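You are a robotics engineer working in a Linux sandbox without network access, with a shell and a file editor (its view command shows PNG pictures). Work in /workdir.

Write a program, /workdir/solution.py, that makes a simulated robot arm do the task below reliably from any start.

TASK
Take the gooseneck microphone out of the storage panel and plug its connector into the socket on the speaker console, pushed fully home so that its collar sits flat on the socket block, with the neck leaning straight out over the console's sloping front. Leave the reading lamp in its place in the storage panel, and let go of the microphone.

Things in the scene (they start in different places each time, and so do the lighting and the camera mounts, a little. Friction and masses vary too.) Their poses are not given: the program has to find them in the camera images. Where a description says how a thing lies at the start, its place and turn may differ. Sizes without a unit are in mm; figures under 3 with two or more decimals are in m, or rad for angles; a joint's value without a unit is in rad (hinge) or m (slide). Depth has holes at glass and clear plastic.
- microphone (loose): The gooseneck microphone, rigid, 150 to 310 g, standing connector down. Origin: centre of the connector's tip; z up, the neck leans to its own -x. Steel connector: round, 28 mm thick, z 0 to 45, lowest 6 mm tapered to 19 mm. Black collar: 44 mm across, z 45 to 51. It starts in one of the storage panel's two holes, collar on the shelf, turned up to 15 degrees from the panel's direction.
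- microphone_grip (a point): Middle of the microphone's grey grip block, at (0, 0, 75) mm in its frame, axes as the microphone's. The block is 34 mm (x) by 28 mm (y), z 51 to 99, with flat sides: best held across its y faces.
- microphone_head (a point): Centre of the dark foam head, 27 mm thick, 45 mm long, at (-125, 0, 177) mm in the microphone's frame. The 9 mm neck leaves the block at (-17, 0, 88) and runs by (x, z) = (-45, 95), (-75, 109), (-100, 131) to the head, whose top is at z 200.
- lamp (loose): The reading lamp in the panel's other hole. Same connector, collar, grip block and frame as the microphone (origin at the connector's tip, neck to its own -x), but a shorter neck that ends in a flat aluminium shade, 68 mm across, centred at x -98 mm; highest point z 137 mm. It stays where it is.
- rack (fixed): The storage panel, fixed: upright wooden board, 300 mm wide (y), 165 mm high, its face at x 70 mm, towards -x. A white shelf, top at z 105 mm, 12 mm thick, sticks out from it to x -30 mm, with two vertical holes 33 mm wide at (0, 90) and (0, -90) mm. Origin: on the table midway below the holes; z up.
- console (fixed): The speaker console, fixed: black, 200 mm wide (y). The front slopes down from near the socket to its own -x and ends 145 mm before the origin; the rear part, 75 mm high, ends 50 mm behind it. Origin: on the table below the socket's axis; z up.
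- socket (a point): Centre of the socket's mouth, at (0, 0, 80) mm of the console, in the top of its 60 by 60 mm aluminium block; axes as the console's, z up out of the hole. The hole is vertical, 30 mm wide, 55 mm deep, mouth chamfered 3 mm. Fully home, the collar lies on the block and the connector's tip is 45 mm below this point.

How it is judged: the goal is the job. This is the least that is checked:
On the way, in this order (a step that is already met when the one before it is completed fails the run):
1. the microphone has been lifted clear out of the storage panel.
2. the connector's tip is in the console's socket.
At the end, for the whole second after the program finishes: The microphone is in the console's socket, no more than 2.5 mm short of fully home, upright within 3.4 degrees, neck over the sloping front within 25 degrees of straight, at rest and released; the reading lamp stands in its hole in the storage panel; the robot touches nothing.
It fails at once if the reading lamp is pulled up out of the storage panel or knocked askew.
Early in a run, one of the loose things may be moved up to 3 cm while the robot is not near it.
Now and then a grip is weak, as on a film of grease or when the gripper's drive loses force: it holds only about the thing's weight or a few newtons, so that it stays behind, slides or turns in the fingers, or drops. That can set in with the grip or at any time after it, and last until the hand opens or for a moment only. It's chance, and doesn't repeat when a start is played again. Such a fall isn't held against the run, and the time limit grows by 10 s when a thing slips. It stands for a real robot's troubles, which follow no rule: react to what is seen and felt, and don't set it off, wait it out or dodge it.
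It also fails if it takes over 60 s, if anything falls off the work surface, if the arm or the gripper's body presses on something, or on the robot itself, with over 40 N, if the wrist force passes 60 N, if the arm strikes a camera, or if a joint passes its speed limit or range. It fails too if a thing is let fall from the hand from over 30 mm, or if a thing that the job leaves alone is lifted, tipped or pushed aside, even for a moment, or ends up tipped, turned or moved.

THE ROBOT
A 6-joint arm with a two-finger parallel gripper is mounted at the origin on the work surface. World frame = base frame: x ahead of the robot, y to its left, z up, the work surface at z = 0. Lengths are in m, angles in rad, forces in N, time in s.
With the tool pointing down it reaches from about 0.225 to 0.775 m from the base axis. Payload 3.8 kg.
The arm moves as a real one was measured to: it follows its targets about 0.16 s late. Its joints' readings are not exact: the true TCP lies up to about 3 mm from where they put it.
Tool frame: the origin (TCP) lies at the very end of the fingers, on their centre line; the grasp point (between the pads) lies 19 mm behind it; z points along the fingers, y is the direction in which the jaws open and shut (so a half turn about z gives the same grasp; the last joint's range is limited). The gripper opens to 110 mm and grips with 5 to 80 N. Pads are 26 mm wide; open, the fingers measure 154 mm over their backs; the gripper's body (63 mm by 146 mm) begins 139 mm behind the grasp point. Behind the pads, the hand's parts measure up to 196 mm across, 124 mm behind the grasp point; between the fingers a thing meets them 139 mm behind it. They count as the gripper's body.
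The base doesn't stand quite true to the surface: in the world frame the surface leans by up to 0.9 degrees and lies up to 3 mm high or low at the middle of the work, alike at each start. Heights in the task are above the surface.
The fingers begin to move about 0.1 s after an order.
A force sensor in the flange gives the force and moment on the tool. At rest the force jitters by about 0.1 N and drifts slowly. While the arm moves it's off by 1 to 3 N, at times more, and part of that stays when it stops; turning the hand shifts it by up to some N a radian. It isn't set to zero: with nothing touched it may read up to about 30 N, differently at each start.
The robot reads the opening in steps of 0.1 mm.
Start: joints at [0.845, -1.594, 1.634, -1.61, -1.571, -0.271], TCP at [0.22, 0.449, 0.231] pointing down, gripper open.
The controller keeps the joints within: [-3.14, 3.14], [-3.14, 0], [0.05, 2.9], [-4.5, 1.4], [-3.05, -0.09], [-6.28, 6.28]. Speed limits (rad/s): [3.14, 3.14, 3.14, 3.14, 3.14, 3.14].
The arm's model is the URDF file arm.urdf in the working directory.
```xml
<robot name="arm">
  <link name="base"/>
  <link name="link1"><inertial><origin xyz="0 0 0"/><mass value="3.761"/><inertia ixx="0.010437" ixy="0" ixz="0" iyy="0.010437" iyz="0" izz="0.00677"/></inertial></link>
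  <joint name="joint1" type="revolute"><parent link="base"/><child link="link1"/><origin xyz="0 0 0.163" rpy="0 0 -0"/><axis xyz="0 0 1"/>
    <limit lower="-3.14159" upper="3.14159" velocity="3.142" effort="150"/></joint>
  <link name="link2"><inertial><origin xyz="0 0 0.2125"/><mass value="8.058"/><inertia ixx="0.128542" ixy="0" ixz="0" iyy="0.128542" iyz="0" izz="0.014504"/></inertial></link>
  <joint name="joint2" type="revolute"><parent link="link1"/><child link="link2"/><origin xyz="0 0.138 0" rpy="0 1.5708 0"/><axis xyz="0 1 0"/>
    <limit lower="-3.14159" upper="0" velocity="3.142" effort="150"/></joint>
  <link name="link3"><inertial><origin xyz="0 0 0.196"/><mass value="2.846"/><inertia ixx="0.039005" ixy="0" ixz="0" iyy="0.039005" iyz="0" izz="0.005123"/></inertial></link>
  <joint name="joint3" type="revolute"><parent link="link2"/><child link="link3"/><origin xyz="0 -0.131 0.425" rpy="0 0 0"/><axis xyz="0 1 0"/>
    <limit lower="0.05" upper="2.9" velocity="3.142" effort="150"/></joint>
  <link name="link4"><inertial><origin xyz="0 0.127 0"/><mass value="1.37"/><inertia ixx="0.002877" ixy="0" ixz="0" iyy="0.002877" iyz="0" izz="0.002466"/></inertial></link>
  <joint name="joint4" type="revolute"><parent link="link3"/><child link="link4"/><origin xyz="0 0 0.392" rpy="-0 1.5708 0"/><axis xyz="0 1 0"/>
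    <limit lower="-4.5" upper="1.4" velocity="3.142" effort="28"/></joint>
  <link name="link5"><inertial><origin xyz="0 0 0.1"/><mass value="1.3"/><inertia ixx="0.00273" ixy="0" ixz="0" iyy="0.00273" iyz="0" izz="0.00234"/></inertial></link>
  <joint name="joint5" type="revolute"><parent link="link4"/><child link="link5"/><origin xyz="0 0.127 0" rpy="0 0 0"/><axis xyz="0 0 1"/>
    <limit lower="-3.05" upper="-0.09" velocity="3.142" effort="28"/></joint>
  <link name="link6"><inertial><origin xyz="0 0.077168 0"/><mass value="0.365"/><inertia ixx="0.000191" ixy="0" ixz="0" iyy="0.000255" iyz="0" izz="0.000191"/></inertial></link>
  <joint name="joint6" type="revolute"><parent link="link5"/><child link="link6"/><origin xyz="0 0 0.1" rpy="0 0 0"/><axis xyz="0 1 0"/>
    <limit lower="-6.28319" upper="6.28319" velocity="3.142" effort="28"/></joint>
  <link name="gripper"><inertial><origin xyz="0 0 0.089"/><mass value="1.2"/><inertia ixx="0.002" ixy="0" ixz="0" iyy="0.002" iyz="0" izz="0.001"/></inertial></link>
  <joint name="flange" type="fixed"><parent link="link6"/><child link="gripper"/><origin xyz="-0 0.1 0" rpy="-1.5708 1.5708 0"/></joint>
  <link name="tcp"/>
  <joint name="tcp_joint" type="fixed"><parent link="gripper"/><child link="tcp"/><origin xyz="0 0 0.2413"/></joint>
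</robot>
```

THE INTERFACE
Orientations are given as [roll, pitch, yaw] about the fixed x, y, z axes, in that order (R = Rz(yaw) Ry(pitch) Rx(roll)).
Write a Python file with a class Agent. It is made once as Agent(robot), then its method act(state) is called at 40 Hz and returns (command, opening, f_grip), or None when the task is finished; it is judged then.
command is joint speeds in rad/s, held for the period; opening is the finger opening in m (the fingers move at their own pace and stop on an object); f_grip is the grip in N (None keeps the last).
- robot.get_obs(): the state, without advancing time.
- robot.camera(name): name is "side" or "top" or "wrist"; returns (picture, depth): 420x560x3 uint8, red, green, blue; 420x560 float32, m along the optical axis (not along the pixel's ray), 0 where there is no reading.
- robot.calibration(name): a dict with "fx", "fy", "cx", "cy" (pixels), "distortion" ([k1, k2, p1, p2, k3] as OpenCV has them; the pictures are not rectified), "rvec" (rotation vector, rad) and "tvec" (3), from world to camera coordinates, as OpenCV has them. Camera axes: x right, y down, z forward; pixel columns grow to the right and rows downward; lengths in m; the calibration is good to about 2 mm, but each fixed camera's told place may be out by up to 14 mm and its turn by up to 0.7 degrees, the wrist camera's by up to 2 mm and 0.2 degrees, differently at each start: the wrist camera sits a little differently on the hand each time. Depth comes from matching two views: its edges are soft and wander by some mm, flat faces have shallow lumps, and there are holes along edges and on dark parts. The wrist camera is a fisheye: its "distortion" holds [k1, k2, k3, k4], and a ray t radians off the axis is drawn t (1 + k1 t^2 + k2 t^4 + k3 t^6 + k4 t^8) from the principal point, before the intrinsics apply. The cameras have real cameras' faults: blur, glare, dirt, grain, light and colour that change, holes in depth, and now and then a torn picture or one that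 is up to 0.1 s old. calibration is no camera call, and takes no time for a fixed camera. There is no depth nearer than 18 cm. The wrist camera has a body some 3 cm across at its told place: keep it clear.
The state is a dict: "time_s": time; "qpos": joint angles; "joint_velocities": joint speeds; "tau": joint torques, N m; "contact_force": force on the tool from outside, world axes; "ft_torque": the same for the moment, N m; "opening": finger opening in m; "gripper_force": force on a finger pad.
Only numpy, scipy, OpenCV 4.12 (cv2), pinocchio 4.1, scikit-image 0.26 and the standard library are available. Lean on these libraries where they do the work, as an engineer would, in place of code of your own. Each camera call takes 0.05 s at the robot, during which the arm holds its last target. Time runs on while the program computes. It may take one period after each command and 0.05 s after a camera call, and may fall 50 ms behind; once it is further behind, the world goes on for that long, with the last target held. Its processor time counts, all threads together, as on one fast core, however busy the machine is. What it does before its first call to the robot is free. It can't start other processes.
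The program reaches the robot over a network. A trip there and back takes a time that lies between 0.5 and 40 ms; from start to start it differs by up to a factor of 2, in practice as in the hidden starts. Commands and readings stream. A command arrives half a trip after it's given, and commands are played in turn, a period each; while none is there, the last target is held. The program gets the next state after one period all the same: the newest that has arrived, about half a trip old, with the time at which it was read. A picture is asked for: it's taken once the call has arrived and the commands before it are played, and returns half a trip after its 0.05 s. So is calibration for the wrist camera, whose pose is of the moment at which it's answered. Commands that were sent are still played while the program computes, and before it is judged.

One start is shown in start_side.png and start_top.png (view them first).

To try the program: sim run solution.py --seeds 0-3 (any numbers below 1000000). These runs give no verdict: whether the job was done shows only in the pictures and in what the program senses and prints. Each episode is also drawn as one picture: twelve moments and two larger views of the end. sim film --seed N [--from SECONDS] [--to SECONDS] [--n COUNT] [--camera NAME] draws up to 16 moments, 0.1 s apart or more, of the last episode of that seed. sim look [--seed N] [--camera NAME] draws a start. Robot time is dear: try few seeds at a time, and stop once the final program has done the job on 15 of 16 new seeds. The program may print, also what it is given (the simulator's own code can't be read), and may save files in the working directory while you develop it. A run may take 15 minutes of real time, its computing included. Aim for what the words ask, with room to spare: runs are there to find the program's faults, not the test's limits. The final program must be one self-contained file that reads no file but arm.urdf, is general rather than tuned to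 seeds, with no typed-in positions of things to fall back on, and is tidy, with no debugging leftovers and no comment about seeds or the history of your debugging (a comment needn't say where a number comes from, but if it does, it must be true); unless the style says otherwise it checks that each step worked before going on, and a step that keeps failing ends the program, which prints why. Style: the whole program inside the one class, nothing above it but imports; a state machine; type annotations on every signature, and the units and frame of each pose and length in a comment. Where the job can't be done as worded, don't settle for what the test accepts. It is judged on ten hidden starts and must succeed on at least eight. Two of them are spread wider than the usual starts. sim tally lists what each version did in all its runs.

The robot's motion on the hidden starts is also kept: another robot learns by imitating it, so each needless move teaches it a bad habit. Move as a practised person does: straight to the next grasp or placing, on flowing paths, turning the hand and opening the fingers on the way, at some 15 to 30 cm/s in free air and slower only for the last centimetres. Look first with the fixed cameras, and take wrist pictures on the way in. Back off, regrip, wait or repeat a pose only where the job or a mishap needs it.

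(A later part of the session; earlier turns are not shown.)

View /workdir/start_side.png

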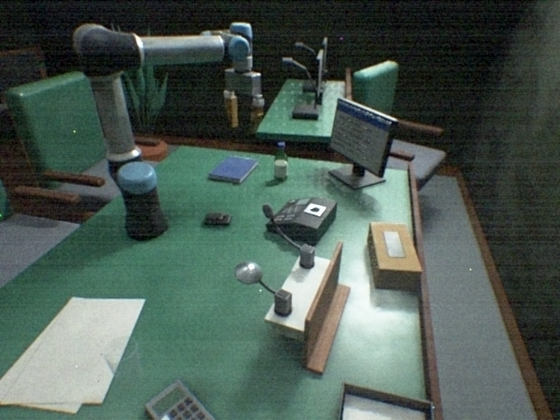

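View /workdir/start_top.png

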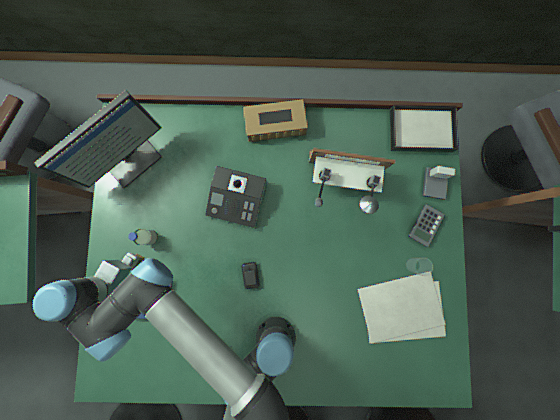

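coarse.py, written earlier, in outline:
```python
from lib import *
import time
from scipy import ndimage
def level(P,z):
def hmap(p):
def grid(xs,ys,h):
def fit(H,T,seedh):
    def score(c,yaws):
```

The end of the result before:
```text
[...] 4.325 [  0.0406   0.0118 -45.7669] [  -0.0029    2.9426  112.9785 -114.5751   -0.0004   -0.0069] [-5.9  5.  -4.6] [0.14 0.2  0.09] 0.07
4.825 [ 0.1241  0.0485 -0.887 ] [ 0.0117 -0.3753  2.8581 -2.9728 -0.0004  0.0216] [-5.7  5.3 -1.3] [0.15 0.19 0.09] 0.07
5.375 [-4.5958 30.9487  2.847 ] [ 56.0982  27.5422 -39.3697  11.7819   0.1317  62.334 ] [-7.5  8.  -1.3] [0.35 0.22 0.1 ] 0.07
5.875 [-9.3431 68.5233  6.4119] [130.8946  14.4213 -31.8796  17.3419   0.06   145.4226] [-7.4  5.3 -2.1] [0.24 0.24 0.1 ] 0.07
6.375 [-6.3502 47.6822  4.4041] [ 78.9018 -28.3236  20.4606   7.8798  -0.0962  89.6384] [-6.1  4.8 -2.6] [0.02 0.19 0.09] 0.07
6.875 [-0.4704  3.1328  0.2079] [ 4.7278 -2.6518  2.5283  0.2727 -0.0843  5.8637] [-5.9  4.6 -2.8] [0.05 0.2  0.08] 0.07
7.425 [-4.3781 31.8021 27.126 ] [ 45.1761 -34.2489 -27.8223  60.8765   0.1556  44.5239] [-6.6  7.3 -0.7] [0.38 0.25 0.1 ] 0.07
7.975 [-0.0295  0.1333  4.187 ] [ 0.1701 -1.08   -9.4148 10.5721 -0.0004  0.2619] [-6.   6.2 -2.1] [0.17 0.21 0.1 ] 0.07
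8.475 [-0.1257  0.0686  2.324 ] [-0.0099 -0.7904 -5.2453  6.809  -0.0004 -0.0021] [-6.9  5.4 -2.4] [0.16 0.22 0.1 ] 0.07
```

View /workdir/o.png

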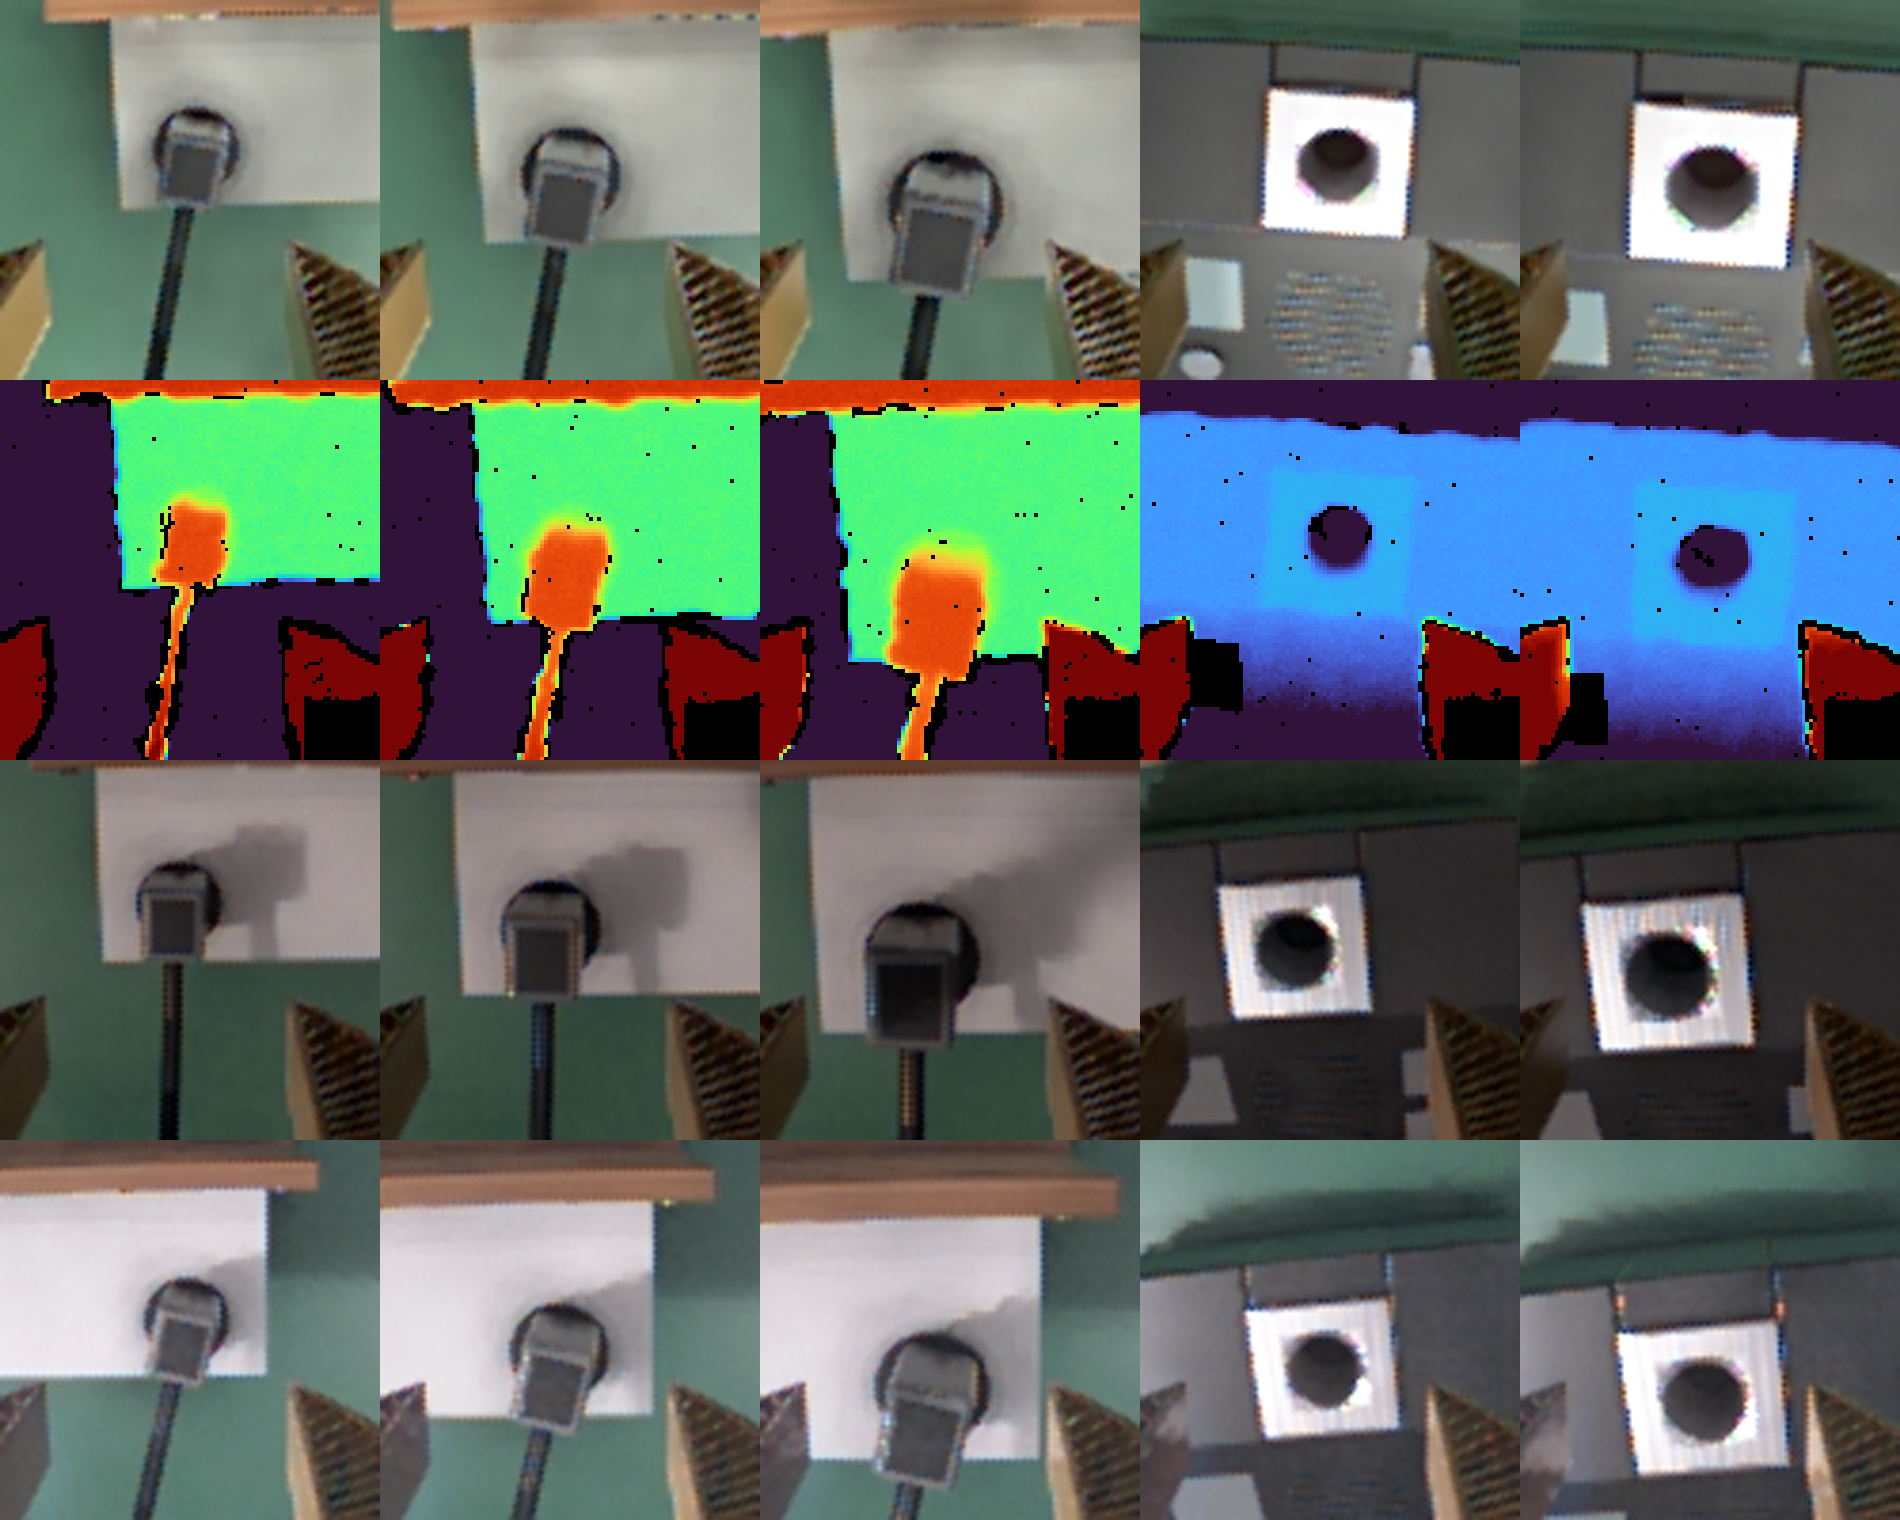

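```bash
cd /workdir; cat > fine.py <<'E'
from coarse import *
from scipy.optimize import least_squares
from scipy.spatial.transform import Rotation as Ro
np.set_printoptions(precision=1,suppress=True,linewidth=160)
NECK=np.array([[-17,0,88],[-45,0,95],[-75,0,109],[-100,0,131],[-120.7,0,169.1],[-129.3,0,184.9]])/1e3
RAD=np.array([4.5,4.5,4.5,4.5,13.5])/1e3
def sdf(p):
    r=np.hypot(p[:,0],p[:,1])
    def box(q): return np.linalg.norm(np.maximum(q,0),axis=1)+np.minimum(q.max(1),0)
    d=[box(np.c_[r-.014,abs(p[:,2]-.0225)-.0225]),box(np.c_[r-.022,abs(p[:,2]-.048)-.003]),box(abs(p-[0,0,.075])-[.017,.014,.024])]
    a=p[:,None]-NECK[:-1]; s=np.diff(NECK,axis=0); t=((a*s).sum(-1)/(s*s).sum(-1)).clip(0,1)
    return np.minimum(np.min(d,0),(np.linalg.norm(a-t[...,None]*s,axis=-1)-RAD).min(1))
def fr(x,y,z,yaw):
    T=np.eye(4); T[:3,:3]=Ro.from_euler('z',yaw).as_matrix(); T[:3,3]=x,y,z; return T
def fitm(p,T,free):
    for gate,fs in((.04,.008),(.008,.002)):
        q=(p-T[:3,3])@T[:3,:3]; q=q[abs(sdf(q))<gate]; q=q[::max(1,len(q)//400)]
        def D(x):
            v=np.zeros(6); v[free]=x; M=np.eye(4); M[:3,:3]=pin.exp3(v[3:]); M[:3,3]=v[:3]; return M
        def f(x): M=D(x); return sdf((q-M[:3,3])@M[:3,:3])
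        s=least_squares(f,np.zeros(len(free)),loss='cauchy',f_scale=fs,x_scale=np.array([.01]*3+[.1]*3)[free],max_nfev=12,ftol=1e-3); T=T@D(s.x)
    return T,np.median(abs(s.fun)),len(q)
def outline(im,cal,T,pts,nrm,reach,turns):
    c=.0005; n=int((abs(pts).max()*1.2+reach)/c); g=np.arange(-n,n+1)*c
    X,Y=np.meshgrid(g,g,indexing='ij'); P=np.stack([X,Y,0*X],-1).reshape(-1,3)@T[:3,:3].T+T[:3,3]
    uv=cv2.fisheye.projectPoints(P[None],np.array(cal['rvec']),np.array(cal['tvec']),K(cal),np.array(cal['distortion']))[0].reshape(2*n+1,2*n+1,2).astype('f4')
    I=cv2.GaussianBlur(cv2.remap(cv2.cvtColor(im,cv2.COLOR_RGB2GRAY).astype('f4'),uv,None,cv2.INTER_CUBIC),(0,0),1.5)
    G=np.stack(np.gradient(I),-1); mag=np.linalg.norm(G,axis=-1,keepdims=True); G/=mag+np.percentile(mag,95)
    k=int(reach/c); best=(-1,)
    for a in turns:
        R=Ro.from_euler('z',a).as_matrix()[:2,:2]; ij=np.rint(pts@R.T/c).astype(int)+n
        S=sum(G[i-k:i+k+1,j-k:j+k+1]@v for (i,j),v in zip(ij,nrm@R.T))/len(pts)
        i,j=np.unravel_index(S.argmax(),S.shape)
        if S[i,j]>best[0]: best=(S[i,j],T@fr((i-k)*c,(j-k)*c,0,a))
    return best
if __name__=='__main__':
  for k in range(3):
    d=pickle.load(open(f'data/w{k}.pkl','rb')); r,c,mic=d['info']
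    for i,((im,z),cal,*_) in enumerate(d['pics']):
        P=cloud(cal,z); ok=(z>0)&(np.linalg.norm(rays(cal)[...,:2],axis=-1)<1.5); w=level(P,z*ok); p=P[ok]; h=p[:,2]-p[:,:2]@w[:2]-w[2]
        t=time.time()
        if i<4:
            z0=mic@w[:2]+w[2]; T=fr(*mic,z0+.06,r[1]); q=(p-T[:3,3])@T[:3,:3]; F=fk(d['pics'][i][3]['qpos']); pt=(p-F[:3,3])@F[:3,:3]
            sel=(h>.125)&(q[:,0]<.045)&~((abs(pt[:,1])>.03)&(pt[:,2]<.01))
            T,e,n=fitm(p[sel],T,[0,1,5]); t1=time.time()-t
            T6,_,_=fitm(p[sel],T,[0,1,2,3,4,5])
            a=np.radians(np.arange(-110,111,5)); N=np.c_[np.cos(a),np.sin(a)]
            s,C=outline(im,cal,T@fr(0,0,.047,0),N*.022,N,.008,[0])
            print(k,i,w[:2]*1e3,'z0',round(z0*1e3,1),'shelf',round(np.median(h[(abs(h-.105)<.01)&(abs(q[:,:2])<.06).all(1)])*1e3,1),T[:3,3]*1e3,Ro.from_matrix(T[:3,:3]).as_euler('xyz',True)[2].round(1),round(e*1e3,2),n,'6:',(T6@[0,0,.075,1])[:3]*1e3,Ro.from_matrix(T6[:3,:3]).as_euler('xyz',True),'collar',C[:2,3]*1e3,round(s,2),round(t1,3))
        else:
            z0=c[0]@w[:2]+w[2]; u=np.linspace(-.027,.027,12); o=np.ones(12)
            pts=np.vstack([np.c_[.03*o,u],np.c_[-.03*o,u],np.c_[u,.03*o],np.c_[u,-.03*o]]); N=-np.sign(pts)*(abs(pts)>.029)
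            s,C=outline(im,cal,fr(*c[0],z0+.08,c[1]),pts,N,.025,np.radians(np.arange(-9,10,1.5)))
            print(k,i,w[:2]*1e3,'z0',round(z0*1e3,1),np.median(h[(abs(p[:,:2]-C[:2,3])<.027).all(1)]).round(4),C[:3,3]*1e3,c[0]*1e3,Ro.from_matrix(C[:3,:3]).as_euler('xyz',True)[2].round(1),round(s,2),round(time.time()-t,3))
E
python3 fine.py
```

```text
0 0 [ 6.6 -4.1] z0 -1.8 shelf 104.9 [494.5 303.8  58.2] -20.3 1.38 412 6: [497.8 304.9 133.7] [ -5.1  -1.  -15.2] collar [497. 305.] 0.53 0.027
0 1 [ 6.9 -3.9] z0 -2.3 shelf 105.0 [495.9 307.1  57.7] -19.8 1.24 502 6: [498.8 305.7 133.6] [ -1.8  -1.9 -18.4] collar [496.8 305.2] 0.55 0.03
0 2 [ 7.2 -3.8] z0 -2.2 shelf 105.1 [497.1 306.5  57.8] -18.2 1.07 547 6: [497.5 306.2 133.8] [ -1.4  -1.2 -18.7] collar [497.1 304.9] 0.56 0.027
0 3 [ 6.2 -4. ] z0 -1.4 shelf 105.0 [494.6 304.8  58.6] -20.2 1.39 417 6: [497.3 304.1 133.8] [  2.4  -1.3 -22.1] collar [496.8 305.1] 0.54 0.022
0 4 [ 6.7 -2.5] z0 0.7 0.0799 [ 577.8 -190.    80.7] [ 569.  -185.5] -7.8 0.56 0.035
0 5 [ 6.9 -2.5] z0 0.5 0.0794 [ 577.7 -190.5   80.5] [ 569.  -185.5] -7.8 0.58 0.026
0 6 [ 6.7 -2.3] z0 0.5 0.0795 [ 577.8 -190.    80.5] [ 569.  -185.5] -7.8 0.6 0.025
1 0 [ 7.6 -3.6] z0 -1.6 shelf 105.5 [ 512.7 -178.6   58.4] -7.0 1.21 781 6: [ 515.3 -178.2  134.8] [  6.5  -1.  -11.8] collar [ 514.7 -179.4] 0.52 0.024
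1 1 [ 7.4 -3.5] z0 -1.8 shelf 105.5 [ 513.4 -177.9   58.2] -6.1 1.35 499 6: [ 515.  -177.7  134.8] [ 1.5 -1.2 -7.2] collar [ 514.8 -179. ] 0.54 0.02
1 2 [ 7.7 -3.6] z0 -1.5 shelf 105.6 [ 514.7 -178.9   58.5] -6.1 1.23 500 6: [ 515.2 -179.1  135.1] [-3.6 -1.6 -4.4] collar [ 514.7 -178.9] 0.53 0.019
1 3 [ 7.1 -3.2] z0 -1.3 shelf 105.7 [ 513.2 -177.5   58.7] -6.5 1.23 450 6: [ 515.5 -177.2  135.4] [  7.1  -0.9 -11.8] collar [ 514.6 -178.7] 0.53 0.019
1 4 [ 7.  -4.8] z0 -1.1 0.0803 [676.  125.2  78.9] [674.5 112. ] -12.7 0.55 0.025
1 5 [ 7.4 -4.7] z0 -1.0 0.0804 [676.4 125.   79. ] [674.5 112. ] -12.7 0.57 0.026
1 6 [ 7.9 -4.6] z0 -0.8 0.0804 [676.3 124.5  79.2] [674.5 112. ] -12.7 0.57 0.025
2 0 [ 9.7 -3.4] z0 2.7 shelf 105.5 [ 659.2 -254.3   62.7] -7.1 1.39 442 6: [ 661.4 -254.4  138.5] [-0.8 -1.2 -6.4] collar [ 662.1 -255.7] 0.52 0.019
2 1 [ 9.9 -3.6] z0 2.4 shelf 105.5 [ 661.  -255.7   62.4] -9.1 1.17 444 6: [ 661.6 -256.7  138.5] [ 2.8 -1.7 -9.5] collar [ 662.  -255.8] 0.54 0.024
2 2 [10.2 -3.5] z0 2.7 shelf 105.4 [ 661.7 -256.2   62.7] -6.3 1.04 535 6: [ 662.1 -256.2  138.9] [ 0.8 -1.7 -8. ] collar [ 662.2 -255.7] 0.53 0.023
2 3 [ 9.6 -3.3] z0 3.1 shelf 105.5 [ 659.2 -254.8   63.1] -7.5 1.39 428 6: [ 662.2 -254.7  139. ] [-6.2 -1.2 -2. ] collar [ 661.6 -255.6] 0.54 0.019
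2 4 [ 9.4 -4.9] z0 -0.3 0.0798 [563.7 268.6  79.7] [584.  271.5] 11.2 0.47 0.027
2 5 [10. -5.] z0 -1.5 0.0794 [563.5 270.1  78.5] [584.  271.5] 12.7 0.55 0.026
2 6 [ 9.8 -4.8] z0 -0.5 0.0794 [563.8 268.1  79.5] [584.  271.5] 12.7 0.56 0.024
```

```bash
cd /workdir; cat > solution.py <<'E'
import os
from typing import Any, Generator, NamedTuple

import cv2
import numpy as np
import pinocchio as pin
from scipy.optimize import least_squares


class Agent:
    """Moves the gooseneck microphone from the storage panel into the console's socket."""

    class View(NamedTuple):
        gray: np.ndarray
        points: np.ndarray
        camera: np.ndarray
        tool: np.ndarray

    class Stroke(NamedTuple):
        start: float
        span: float
        ramp: float
        step: np.ndarray

    class Failure(Exception):
        """Ends the program."""

    Steps = Generator[None, None, Any]

    PERIOD = 0.025
    NECK = np.array([[-17, 0, 88], [-45, 0, 95], [-75, 0, 109], [-100, 0, 131],
                     [-120.7, 0, 169.1], [-129.3, 0, 184.9]]) / 1000
    NECK_RADII = np.array([4.5, 4.5, 4.5, 4.5, 13.5]) / 1000
    SHELF, BOARD, MOUTH, PLUG = 0.105, 0.165, 0.080, 0.045
    GRASP = np.array([[-1, 0, 0, 0], [0, 1, 0, 0], [0, 0, -1, 0.057], [0, 0, 0, 1.0]])
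    CELL, MAP_ORIGIN, MAP_SHAPE = 0.005, np.array([-0.1, -0.75]), (220, 300)
    OPEN, GRIP = 0.062, 50.0

    def __init__(self, robot: Any) -> None:
        urdf = os.path.join(os.path.dirname(os.path.abspath(__file__)), "arm.urdf")
        self.model = pin.buildModelFromUrdf(urdf if os.path.exists(urdf) else "arm.urdf")
        self.data = self.model.createData()
        self.tcp_id = self.model.getFrameId("tcp")
        self.robot = robot
        self.state = robot.get_obs()
        self.q = np.array(self.state["qpos"])
        self.table = np.eye(4)
        self.lenses = {}
        self.rays = {}
        self.clock = 0.0
        self.strokes = []
        self.base = self.goal = self.fk(self.q)
        self.opening = self.state["opening"]
        self.tare = np.zeros(3)
        self.machine = self.run()

    def act(self, state: dict) -> tuple[np.ndarray, float, float] | None:
        self.state = state
        try:
            next(self.machine)
        except StopIteration:
            return None
        except self.Failure as why:
            print(f"Stopped: {why}")
            return None
        self.clock += self.PERIOD
        speeds = (self.ik(self.reference(), self.q) - self.q) / self.PERIOD
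        speeds /= max(1.0, np.abs(speeds).max() / 2.5)
        self.q = self.q + speeds * self.PERIOD
        return speeds, self.opening, self.GRIP

    def run(self) -> Steps:
        name = "survey"
        while name != "done":
            self.note("state", name)
            name = yield from getattr(self, name)()

    def note(self, *a) -> None:
        pass

    # States

    def survey(self) -> Steps:
        self.level_table()
        view = self.look("top")
        self.heights = self.height_map(view.points)
        self.rack, rack_score = self.match_relief(self.rack_relief(), 0.13, 0.04)
        console, console_score = self.match_relief(self.console_relief(), 0.07, 0.02)
        self.socket = console @ self.frame(z=self.MOUTH)
        holes = [self.rack @ self.frame(y=y, z=self.SHELF - self.PLUG) for y in (0.09, -0.09)]
        shade = []
        for hole in holes:
            p = self.into(hole, view.points)
            shade.append(np.sum((np.hypot(p[:, 0] + 0.098, p[:, 1]) < 0.05) & (abs(p[:, 2] - 0.125) < 0.015)))
        self.mic, self.lamp = (holes[i] for i in np.argsort(shade))
        p = self.into(self.mic, view.points)
        head = p[(np.hypot(p[:, 0] + 0.125, p[:, 1]) < 0.06) & (abs(p[:, 2] - 0.18) < 0.03)]
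        if len(head) > 3:
            self.mic = self.mic @ self.frame(yaw=np.arctan2(*-np.median(head, axis=0)[1::-1]))
        self.note("survey", rack_score, console_score, shade, len(head), self.mic, self.socket)
        return "reach"
        yield

    def reach(self) -> Steps:
        grasp = self.mic @ self.GRASP
        self.travel(grasp @ self.frame(z=-0.012), self.mic[2, 3] + 0.23)
        self.opening = self.OPEN
        for height in (0.16, 0.09):
            while self.tcp()[2, 3] > grasp[2, 3] + height or self.apart(self.tcp(), grasp) > 0.03:
                yield
            mic = self.find_standing(self.look("wrist"), self.mic)
            self.correct(self.mic @ self.GRASP, mic @ self.GRASP)
            self.mic = mic
            yield
        self.move(self.mic @ self.GRASP, 0.05, 0.2, self.remaining() - 0.3)
        yield from self.arrive(0.002)
        return "grip"

    def grip(self) -> Steps:
        self.tare = np.array(self.state["contact_force"])
        self.opening = 0.0
        still = 0
        for _ in range(60):
            before = self.state["opening"]
            self.comply()
            yield
            still = still + 1 if abs(before - self.state["opening"]) < 0.0003 and before < 0.04 else 0
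            if still >= 3:
                break
        view = self.look("wrist")
        mic = self.find_standing(view, self.mic)
        self.held = np.linalg.inv(self.GRASP)
        self.held[:3, 3] = (np.linalg.inv(view.tool) @ mic)[:3, 3]
        self.note("held", self.held, self.find_held(view), self.state["opening"])
        return "carry"

    def carry(self) -> Steps:
        above = self.socket @ self.frame(z=0.008) @ np.linalg.inv(self.held)
        top = self.clearance(self.mic, self.socket) + 0.025 + self.held[2, 3]
        self.travel(above, top, rise=0.2)
        while self.tcp()[2, 3] < 0.17:
            yield
        self.note("held", self.find_held(self.look("wrist")), self.state["opening"])
        for height, apart in ((0.3, 0.05), (0.065, 0.01)):
            while self.tcp()[2, 3] > above[2, 3] + height or self.apart(self.tcp(), above) > apart:
                yield
            view = self.look("wrist")
            self.note("held", self.find_held(view), self.state["opening"])
            self.socket = self.find_socket(view)
            new = self.socket @ self.frame(z=0.008) @ np.linalg.inv(self.held)
            self.correct(above, new)
            above = new
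            yield
        while self.remaining() > 0.12:
            yield
        return "insert"

    def insert(self) -> Steps:
        self.tare = np.array(self.state["contact_force"])
        for _ in range(400):
            depth = self.MOUTH - (self.reference() @ self.held)[2, 3]
            push = self.force()[2]
            speed = np.interp(depth, [0.012, 0.016, 0.033, 0.040], [0.025, 0.04, 0.04, 0.008])
            self.nudge(np.array([0, 0, -speed * np.clip(1 - push / 10, -0.5, 1)]))
            self.comply()
            if push > 9 and depth > 0.04:
                break
            yield
        self.look("wrist")
        return "release"

    def release(self) -> Steps:
        self.opening = self.OPEN
        while self.state["opening"] < 0.04:
            yield
        self.move(self.frame(z=0.09) @ self.goal, 0.2, 0.3, 0)
        yield from self.arrive(0.004)
        view = self.look("wrist")
        self.note("end", np.linalg.inv(self.socket) @ self.fit_mic(view.points[view.points[:, 2] > 0.09], self.socket @ self.frame(z=-self.PLUG), [0, 1, 2, 4, 5])[0])
        return "done"

    # Motion

    def fk(self, q: np.ndarray) -> np.ndarray:
        pin.framesForwardKinematics(self.model, self.data, np.asarray(q))
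        return np.linalg.inv(self.table) @ self.data.oMf[self.tcp_id].homogeneous

    def tcp(self) -> np.ndarray:
        return self.fk(self.state["qpos"])

    def ik(self, pose: np.ndarray, q: np.ndarray) -> np.ndarray:
        for _ in range(3):
            jacobian = pin.computeFrameJacobian(self.model, self.data, q, self.tcp_id, pin.LOCAL)
            error = pin.log6(np.linalg.inv(self.fk(q)) @ pose).vector
            q = q + np.linalg.solve(jacobian.T @ jacobian + 1e-5 * np.eye(6), jacobian.T @ error)
        return q

    def reference(self) -> np.ndarray:
        pose = self.base
        for start, span, ramp, step in self.strokes:
            t = np.array([self.clock - start, self.clock - start - span])
            u = np.clip(t, 0, ramp)
            ramped = (u - ramp / np.pi * np.sin(np.pi * u / ramp)) / 2 + np.maximum(t - ramp, 0)
            pose = self.stepped(pose, step * (ramped[0] - ramped[1]) / span)
        return pose

    def remaining(self) -> float:
        return max([s.start + s.span + s.ramp - self.clock for s in self.strokes] + [0.0])

    def move(self, pose: np.ndarray, speed: float, ramp: float, delay: float) -> float:
        if not self.remaining():
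            self.base, self.strokes = self.goal, []
        step = self.step_between(self.goal, pose)
        span = max(np.linalg.norm(step[:3]) / speed, np.linalg.norm(step[3:]) / 1.2, ramp)
        self.strokes.append(self.Stroke(self.clock + max(delay, 0.0), span, ramp, step))
        self.goal = pose
        return max(delay, 0.0) + span

    def travel(self, pose: np.ndarray, top: float, rise: float = 0.2) -> None:
        climb = max(top - self.goal[2, 3], 0.0)
        delay = self.move(self.frame(z=climb) @ self.goal, rise, 0.4, 0.0) if climb else 0.0
        over = self.frame(z=self.goal[2, 3] - pose[2, 3]) @ pose
        delay = self.move(over, 0.28, 0.5, delay - 0.4 * (climb < 0.08))
        self.move(pose, 0.18, 0.45, delay)

    def correct(self, old: np.ndarray, new: np.ndarray) -> None:
        self.move(self.stepped(self.goal, self.step_between(old, new)), 0.1, 0.15, 0.0)

    def nudge(self, velocity: np.ndarray) -> None:
        shift = self.frame(*velocity * self.PERIOD)
        self.base, self.goal = shift @ self.base, shift @ self.goal

    def force(self) -> np.ndarray:
        return self.state["contact_force"] - self.tare

    def comply(self) -> None:
        side = self.force() * [1, 1, 0]
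        size = np.linalg.norm(side)
        if size > 3.0:
            self.nudge(side / size * min(0.0004 * (size - 3.0), 0.01))

    def arrive(self, tolerance: float) -> Steps:
        while self.remaining() or np.linalg.norm((self.tcp() - self.goal)[:3, 3]) > tolerance:
            yield

    # Geometry

    @staticmethod
    def frame(x: float = 0.0, y: float = 0.0, z: float = 0.0, yaw: float = 0.0) -> np.ndarray:
        return pin.SE3(pin.rpy.rpyToMatrix(0.0, 0.0, float(yaw)), np.array([x, y, z], float)).homogeneous

    @staticmethod
    def into(pose: np.ndarray, points: np.ndarray) -> np.ndarray:
        return (points - pose[:3, 3]) @ pose[:3, :3]

    @staticmethod
    def apart(a: np.ndarray, b: np.ndarray) -> float:
        return float(np.linalg.norm((a - b)[:2, 3]))

    @staticmethod
    def step_between(a: np.ndarray, b: np.ndarray) -> np.ndarray:
        return np.r_[(b - a)[:3, 3], pin.log3(b[:3, :3] @ a[:3, :3].T)]

    @staticmethod
    def stepped(pose: np.ndarray, step: np.ndarray) -> np.ndarray:
        return pin.SE3(pin.exp3(step[3:]) @ pose[:3, :3], pose[:3, 3] + step[:3]).homogeneous

    # Cameras

    def lens(self, name: str) -> tuple[np.ndarray, np.ndarray, np.ndarray]:
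        if name not in self.lenses:
            cal = self.robot.calibration(name)
            matrix = np.array([[cal["fx"], 0, cal["cx"]], [0, cal["fy"], cal["cy"]], [0, 0, 1]])
            distortion = np.array(cal["distortion"], float)
            pose = pin.SE3(pin.exp3(np.array(cal["rvec"])), np.array(cal["tvec"])).inverse().homogeneous
            pixels = np.mgrid[:420, :560][::-1].reshape(2, -1).T[:, None].astype(np.float32)
            undistort = cv2.fisheye.undistortPoints if name == "wrist" else cv2.undistortPoints
            rays = undistort(pixels, matrix, distortion)[:, 0]
            self.rays[name] = np.c_[rays, np.ones(len(rays))]
            if name == "wrist":
                pose = np.linalg.inv(self.table @ self.tcp()) @ pose
            self.lenses[name] = matrix, distortion, pose
        return self.lenses[name]

    def capture(self, name: str) -> tuple[np.ndarray, np.ndarray, np.ndarray, np.ndarray]:
        mount = self.lens(name)[2]
        before = self.state
        picture, depth = self.robot.camera(name)
        self.state = self.robot.get_obs()
        tool = self.tcp()
        camera = (tool if name == "wrist" else np.linalg.inv(self.table)) @ mount
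        self.note("pic", name, picture, depth, before, self.state)
        rays, depth = self.rays[name], depth.ravel()
        seen = (depth > 0) & (np.abs(rays[:, :2]).max(axis=1) < 1.4)
        return cv2.cvtColor(picture, cv2.COLOR_RGB2GRAY), rays[seen] * depth[seen, None], camera, tool

    def surface(self, points: np.ndarray) -> np.ndarray:
        p = points[::7]
        p = p[(abs(p[:, 2]) < 0.04) & (abs(p[:, 0] - 0.4) < 0.35) & (abs(p[:, 1]) < 0.55)]
        terms = np.c_[p[:, :2], np.ones(len(p))]
        plane = np.array([0, 0, np.median(p[:, 2])])
        for band in (0.02, 0.008, 0.004, 0.004):
            near = abs(p[:, 2] - terms @ plane) < band
            plane = np.linalg.lstsq(terms[near], p[near, 2], rcond=None)[0]
        return pin.SE3(pin.exp3(np.array([plane[1], -plane[0], 0])), np.array([0, 0, plane[2]])).homogeneous

    def level_table(self) -> None:
        _, points, camera, _ = self.capture("wrist")
        self.table = self.surface(self.into(np.linalg.inv(camera), points))
        self.base = self.goal = self.fk(self.q)

    def look(self, name: str) -> View:
        gray, points, camera, tool = self.capture(name)
        world = self.into(np.linalg.inv(camera), points)
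        if name == "wrist":
            p = world[::7]
            near = (abs(p[:, 2]) < 0.04) & (np.linalg.norm(p[:, :2] - tool[:2, 3], axis=1) < 0.3)
            level = self.frame(z=-np.median(p[near, 2]))
            self.note("floor", -level[2, 3])
        else:
            level = np.linalg.inv(self.surface(world))
            level[:2, 3] += (camera - level @ camera)[:2, 3]
        return self.View(gray, self.into(np.linalg.inv(level), world), level @ camera, level @ tool)

    def cells(self, xy: np.ndarray) -> tuple[np.ndarray, np.ndarray]:
        ij = np.rint((xy - self.MAP_ORIGIN) / self.CELL).astype(int)
        return ij[..., 0].clip(0, self.MAP_SHAPE[0] - 1), ij[..., 1].clip(0, self.MAP_SHAPE[1] - 1)

    def height_map(self, points: np.ndarray) -> np.ndarray:
        heights = np.full(self.MAP_SHAPE, -1.0)
        np.maximum.at(heights, self.cells(points[:, :2]), points[:, 2])
        return heights

    def clearance(self, a: np.ndarray, b: np.ndarray) -> float:
        line = np.linspace(a[:2, 3], b[:2, 3], 60)
        line = line[np.linalg.norm(line - a[:2, 3], axis=1) > 0.1]
        wide = cv2.dilate(self.heights, cv2.getStructuringElement(cv2.MORPH_ELLIPSE, (21, 21)))
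        return float(np.clip(wide[self.cells(line)].max(initial=0.0), self.BOARD, 0.2))

    @staticmethod
    def patch(xs: Any, ys: Any, height: Any) -> np.ndarray:
        x, y = np.meshgrid(xs, ys)
        return np.c_[x.ravel(), y.ravel(), np.broadcast_to(height, x.shape).ravel()]

    def rack_relief(self) -> np.ndarray:
        span = np.linspace
        return np.vstack([
            self.patch(span(-0.022, 0.05, 5), span(-0.06, 0.06, 5), self.SHELF),
            self.patch([0.04, 0.055], [-0.11, -0.09, 0.09, 0.11], self.SHELF),
            self.patch([0.077], span(-0.14, 0.14, 15), self.BOARD - 0.005),
            self.patch([-0.008, 0.008], [-0.09, 0.09], 0.159),
            self.patch([-0.06, -0.045], span(-0.05, 0.05, 5), 0.0),
            self.patch([-0.02, 0.02], [-0.145, 0.145], 0.0)])

    def console_relief(self) -> np.ndarray:
        span = np.linspace
        xs = span(-0.135, 0.04, 8)
        return np.vstack([
            self.patch(xs, span(-0.09, 0.09, 6), np.interp(xs, [-0.145, -0.03], [0.03, 0.075])),
            self.patch([-0.16, 0.065], span(-0.08, 0.08, 5), 0.0),
            self.patch(span(-0.13, 0.04, 5), [-0.115, 0.115], 0.0)])

    def match_relief(self, relief: np.ndarray, height: float, band: float) -> tuple[np.ndarray, float]:
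        places = np.argwhere(abs(self.heights[::3, ::3] - height) < band) * 3 * self.CELL + self.MAP_ORIGIN
        yaws = np.radians(np.arange(-180, 180, 10))
        around = np.arange(-4, 5)
        for pitch, turn in ((0.004, 0.035), (0.0015, 0.012), (0.0, 0.0)):
            turned = np.exp(1j * yaws)[:, None] * (relief[:, 0] + 1j * relief[:, 1])
            seen = self.heights[self.cells(places[:, None, None] + np.stack([turned.real, turned.imag], -1))]
            scores = np.where(seen < -0.05, 0.3, np.maximum(1 - ((seen - relief[:, 2]) / 0.015) ** 2, 0)).mean(-1)
            i, j = np.unravel_index(scores.argmax(), scores.shape)
            pose = self.frame(*places[i], yaw=yaws[j])
            places, yaws = places[i] + self.patch(around, around, 0)[:, :2] * pitch, yaws[j] + around * turn
        return pose, float(scores.max())

    def mic_distance(self, p: np.ndarray) -> np.ndarray:
        radius = np.hypot(p[:, 0], p[:, 1])
        solids = (np.c_[radius - 0.014, abs(p[:, 2] - 0.0225) - 0.0225],
                  np.c_[radius - 0.022, abs(p[:, 2] - 0.048) - 0.003],
                  abs(p - [0, 0, 0.075]) - [0.017, 0.014, 0.024])
        body = [np.linalg.norm(np.maximum(s, 0), axis=1) + np.minimum(s.max(axis=1), 0) for s in solids]
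        offset, link = p[:, None] - self.NECK[:-1], np.diff(self.NECK, axis=0)
        along = np.clip((offset * link).sum(-1) / (link * link).sum(-1), 0, 1)
        neck = np.linalg.norm(offset - along[..., None] * link, axis=-1) - self.NECK_RADII
        return np.minimum(np.min(body, axis=0), neck.min(axis=1))

    def fit_mic(self, points: np.ndarray, pose: np.ndarray, free: list[int]) -> tuple[np.ndarray, int]:
        points = points[(abs(self.into(pose, points) - [-0.06, 0, 0.1]) < [0.13, 0.07, 0.14]).all(axis=1)]
        axes = np.eye(6)[free]
        centre = self.frame(z=0.075)

        def moved(x: np.ndarray) -> np.ndarray:
            return self.stepped(centre, x @ axes) @ np.linalg.inv(centre)

        for gate, scale in ((0.04, 0.008), (0.008, 0.002)):
            p = self.into(pose, points)
            p = p[abs(self.mic_distance(p)) < gate]
            if len(p) < 30:
                return pose, 0
            p = p[::len(p) // 400 + 1]
            fit = least_squares(lambda x: self.mic_distance(self.into(moved(x), p)), np.zeros(len(free)),
                                loss="cauchy", f_scale=scale, x_scale=axes @ np.repeat([0.01, 0.1], 3),
                                max_nfev=12, ftol=1e-3)
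            pose = pose @ moved(fit.x)
        return pose, int(np.sum(abs(self.mic_distance(self.into(pose, points))) < 0.003))

    def match_outline(self, view: View, plane: np.ndarray, outline: np.ndarray, normals: np.ndarray,
                      reach: float, yaws: np.ndarray) -> tuple[np.ndarray, float]:
        cell = 0.0005
        half, k = int((1.2 * abs(outline).max() + reach) / cell), int(reach / cell)
        ticks = np.arange(-half, half + 1) * cell
        grid = self.into(np.linalg.inv(plane) @ view.camera, self.patch(ticks, ticks, 0.0))
        pixels = cv2.fisheye.distortPoints((grid[:, :2] / grid[:, 2:])[None], *self.lens("wrist")[:2])
        pixels = pixels.reshape(len(ticks), -1, 2).astype(np.float32)
        flat = cv2.remap(view.gray.astype(np.float32), pixels, None, cv2.INTER_CUBIC).T
        slope = np.stack(np.gradient(cv2.GaussianBlur(flat, (0, 0), 1.5)), -1)
        size = np.linalg.norm(slope, axis=-1, keepdims=True)
        slope /= size + np.percentile(size, 95) + 1e-6
        best = plane, -1.0
        for yaw in yaws:
            turn = self.frame(yaw=yaw)[:2, :2].T
            spots = np.rint(outline @ turn / cell).astype(int) + half
            scores = sum(slope[i - k:i + k + 1, j - k:j + k + 1] @ normal
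                         for (i, j), normal in zip(spots, normals @ turn)) / len(spots)
            if scores.max() > best[1]:
                i, j = np.unravel_index(scores.argmax(), scores.shape)
                best = plane @ self.frame((i - k) * cell, (j - k) * cell, yaw=yaw), float(scores.max())
        return best

    def without_fingers(self, view: View) -> np.ndarray:
        p = self.into(view.tool, view.points)
        finger = (abs(p[:, 0]) < 0.022) & (abs(p[:, 1]) > self.state["opening"] / 2 - 0.002) & (p[:, 2] < 0.006)
        return view.points[~finger]

    def find_standing(self, view: View, guess: np.ndarray) -> np.ndarray:
        points = self.without_fingers(view)
        p = self.into(guess, points)
        pose, support = self.fit_mic(points[(p[:, 2] > 0.065) & (p[:, 0] < 0.04)], guess, [0, 1, 5])
        angles = np.radians(np.arange(-110, 111, 5))
        normals = np.c_[np.cos(angles), np.sin(angles)]
        collar, score = self.match_outline(view, pose @ self.frame(z=0.047), 0.022 * normals, normals, 0.008, np.zeros(1))
        self.note("standing", pose, support, collar, score)
        return collar @ self.frame(z=-0.047)

    def find_held(self, view: View) -> tuple[np.ndarray, int]:
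        p = self.into(view.tool, self.without_fingers(view))
        return self.fit_mic(p[(p[:, 2] < -0.005) & (abs(p[:, 1]) < 0.02)], self.held, [0, 2, 4])

    def find_socket(self, view: View) -> np.ndarray:
        along = np.linspace(-0.027, 0.027, 12)
        outline = np.vstack([self.patch([-0.03, 0.03], along, 0), self.patch(along, [-0.03, 0.03], 0)])[:, :2]
        normals = -np.sign(outline) * (abs(outline) > 0.029)
        pose, score = self.match_outline(view, self.socket, outline, normals, 0.03, np.radians(np.arange(-8, 9, 2)))
        self.note("socket", pose, score)
        return pose
E
cat > devtail.py <<'E'


import pickle, time, traceback
_A = Agent
class Agent(_A):
    def __init__(s, r):
        s.log=[]; s.notes=[]; super().__init__(r); s.tag=str(time.time_ns())[-12:-3]
    def fmt(s,x):
        if isinstance(x,np.ndarray) and x.shape==(4,4): return f"<{np.round(x[:3,3]*1e3,1)} {np.round(np.degrees(pin.rpy.matrixToRpy(x[:3,:3].copy())),1)}>"
        if isinstance(x,(tuple,list)): return ' '.join(s.fmt(y) for y in x)
        if isinstance(x,(float,np.floating)): return f'{x:.4g}'
        return str(x)
    def note(s,*a):
        s.notes.append((s.state['time_s'],)+a)
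    def act(s,st):
        try: c=super().act(st)
        except Exception: traceback.print_exc(); print(traceback.format_exc()); c=None
        s.log.append((st,s.q.copy(),s.tcp(),s.reference(),s.tare.copy(),s.opening))
        if c is None or st['time_s']>58.5 and not hasattr(s,'dumped'):
            s.dumped=1
            pickle.dump(dict(log=s.log,notes=s.notes,table=s.table,lenses=s.lenses),open(f'/workdir/data/r{s.tag}.pkl','wb'))
            print('tag',s.tag)
            for n in s.notes:
                if n[1]!='pic': print(f'{n[0]:.2f}',s.fmt(n[1:]))
        return c
E
cat solution.py devtail.py > dev.py; sim run dev.py --seeds 0-1
```

```text
seed 0: ran (11.97 s, 0.12 s of it while the program computed)
  peaks (forces smoothed over 0.04 s; joint_speed as a share of its limit): {'wrist_N': 10.06, 'joint_speed': 0.19}
  printed:
    tag 750498743
    0.00 state survey
    0.10 survey 0.8303 0.7791 2 194 26 <[556.8 365.   60. ] [ 0.  -0.   0.5]> <[ 622.5 -278.    80. ] [ 0.  -0.   2.6]>
    0.10 state reach
    1.87 floor -0.004985
    1.87 standing <[548.2 365.8  60. ] [ 0.   0.  -2.4]> 869 <[549.7 365.7 107. ] [ 0.   0.  -2.4]> 0.5124
    2.34 floor -0.007058
    2.34 standing <[544.1 369.2  60. ] [ 0.  -0.   0.4]> 946 <[544.1 367.7 107. ] [ 0.  -0.   0.4]> 0.5432
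    3.04 state grip
    3.42 floor 0.0025
    3.42 standing <[545.  368.4  60. ] [ 0. -0.  1.]> 1371 <[544.5 368.4 107. ] [ 0. -0.  1.]> 0.3595
    3.42 held <[-0.4  0.8 54.6] [180.   0. 180.]> <[-2.7  0.8 53.2] [180.    1.3 180. ]> 1406 0.026
    3.42 state carry
    4.09 floor 0.01205
    4.09 held <[-3.2  0.8 53.3] [180.    1.6 180. ]> 1411 0.026
    6.72 floor -0.0008219
    6.72 held <[-2.7  0.8 56.8] [180.    1.3 180. ]> 1351 0.02575
    6.72 socket <[ 611.7 -282.5   80. ] [ 0.  -0.   6.6]> 0.4234
    7.12 floor -0.007114
    7.12 held <[-2.9  0.8 56.7] [180.    1.4 180. ]> 1361 0.02575
    7.12 socket <[ 609.1 -268.7   80. ] [ 0.  -0.   6.6]> 0.3783
    7.45 state insert
    9.57 floor 0.001839
    9.57 state release
    10.62 floor 0.002841
    10.62 end <[  2.1  -0.1 -43.5] [-0.  -1.3  0.2]>
seed 1: ran (14.45 s, 0.12 s of it while the program computed)
  peaks (forces smoothed over 0.04 s; joint_speed as a share of its limit): {'wrist_N': 12.4, 'joint_speed': 0.25}
  printed:
    tag 750498722
    0.00 state survey
    0.10 survey 0.8499 0.8436 120 3 36 <[ 610.4 -345.5   60. ] [ 0.  -0.   7.9]> <[458.  257.5  80. ] [ 0.   0.  -0.6]>
    0.10 state reach
    3.79 floor -0.006907
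    3.79 standing <[ 606.6 -347.1   60. ] [ 0.  -0.  10.3]> 796 <[ 608.5 -346.7  107. ] [ 0.  -0.  10.3]> 0.5232
    4.27 floor -0.008763
    4.27 standing <[ 606.3 -342.3   60. ] [ 0.  -0.  10.7]> 807 <[ 605.8 -342.4  107. ] [ 0.  -0.  10.7]> 0.5548
    4.97 state grip
    5.34 floor 0.0007766
    5.34 standing <[ 606.  -339.4   60. ] [ 0.  -0.  11.1]> 1179 <[ 605.5 -339.5  107. ] [ 0.  -0.  11.1]> 0.3566
    5.34 held <[-0.3  2.9 56.3] [180.   0. 180.]> <[-2.6  2.9 54.5] [180.    1.4 180. ]> 1226 0.02588
    5.34 state carry
    6.02 floor 0.01025
    6.02 held <[-2.2  2.9 54.4] [180.    1.1 180. ]> 1215 0.02588
    8.68 floor -0.00223
    8.68 held <[-2.3  2.9 54.4] [180.    1.2 180. ]> 1289 0.02588
    8.68 socket <[455.7 272.   80. ] [ 0.   0.  -0.6]> 0.4241
    9.25 floor -0.02061
    9.25 held <[-2.   2.9 54.4] [180.   1. 180.]> 1300 0.02588
    9.25 socket <[458.5 260.   80. ] [ 0.  -0.   1.4]> 0.4636
    9.55 state insert
    12.05 floor 0.000975
    12.05 state release
    13.10 floor 0.001887
    13.10 end <[  2.1  -1.  -43.1] [ 0.  -1.3  0.1]>
seed 0 drawn, picture: /workdir/pics/film_15_0.png
seed 1 drawn, picture: /workdir/pics/film_15_1.png
2 run
```

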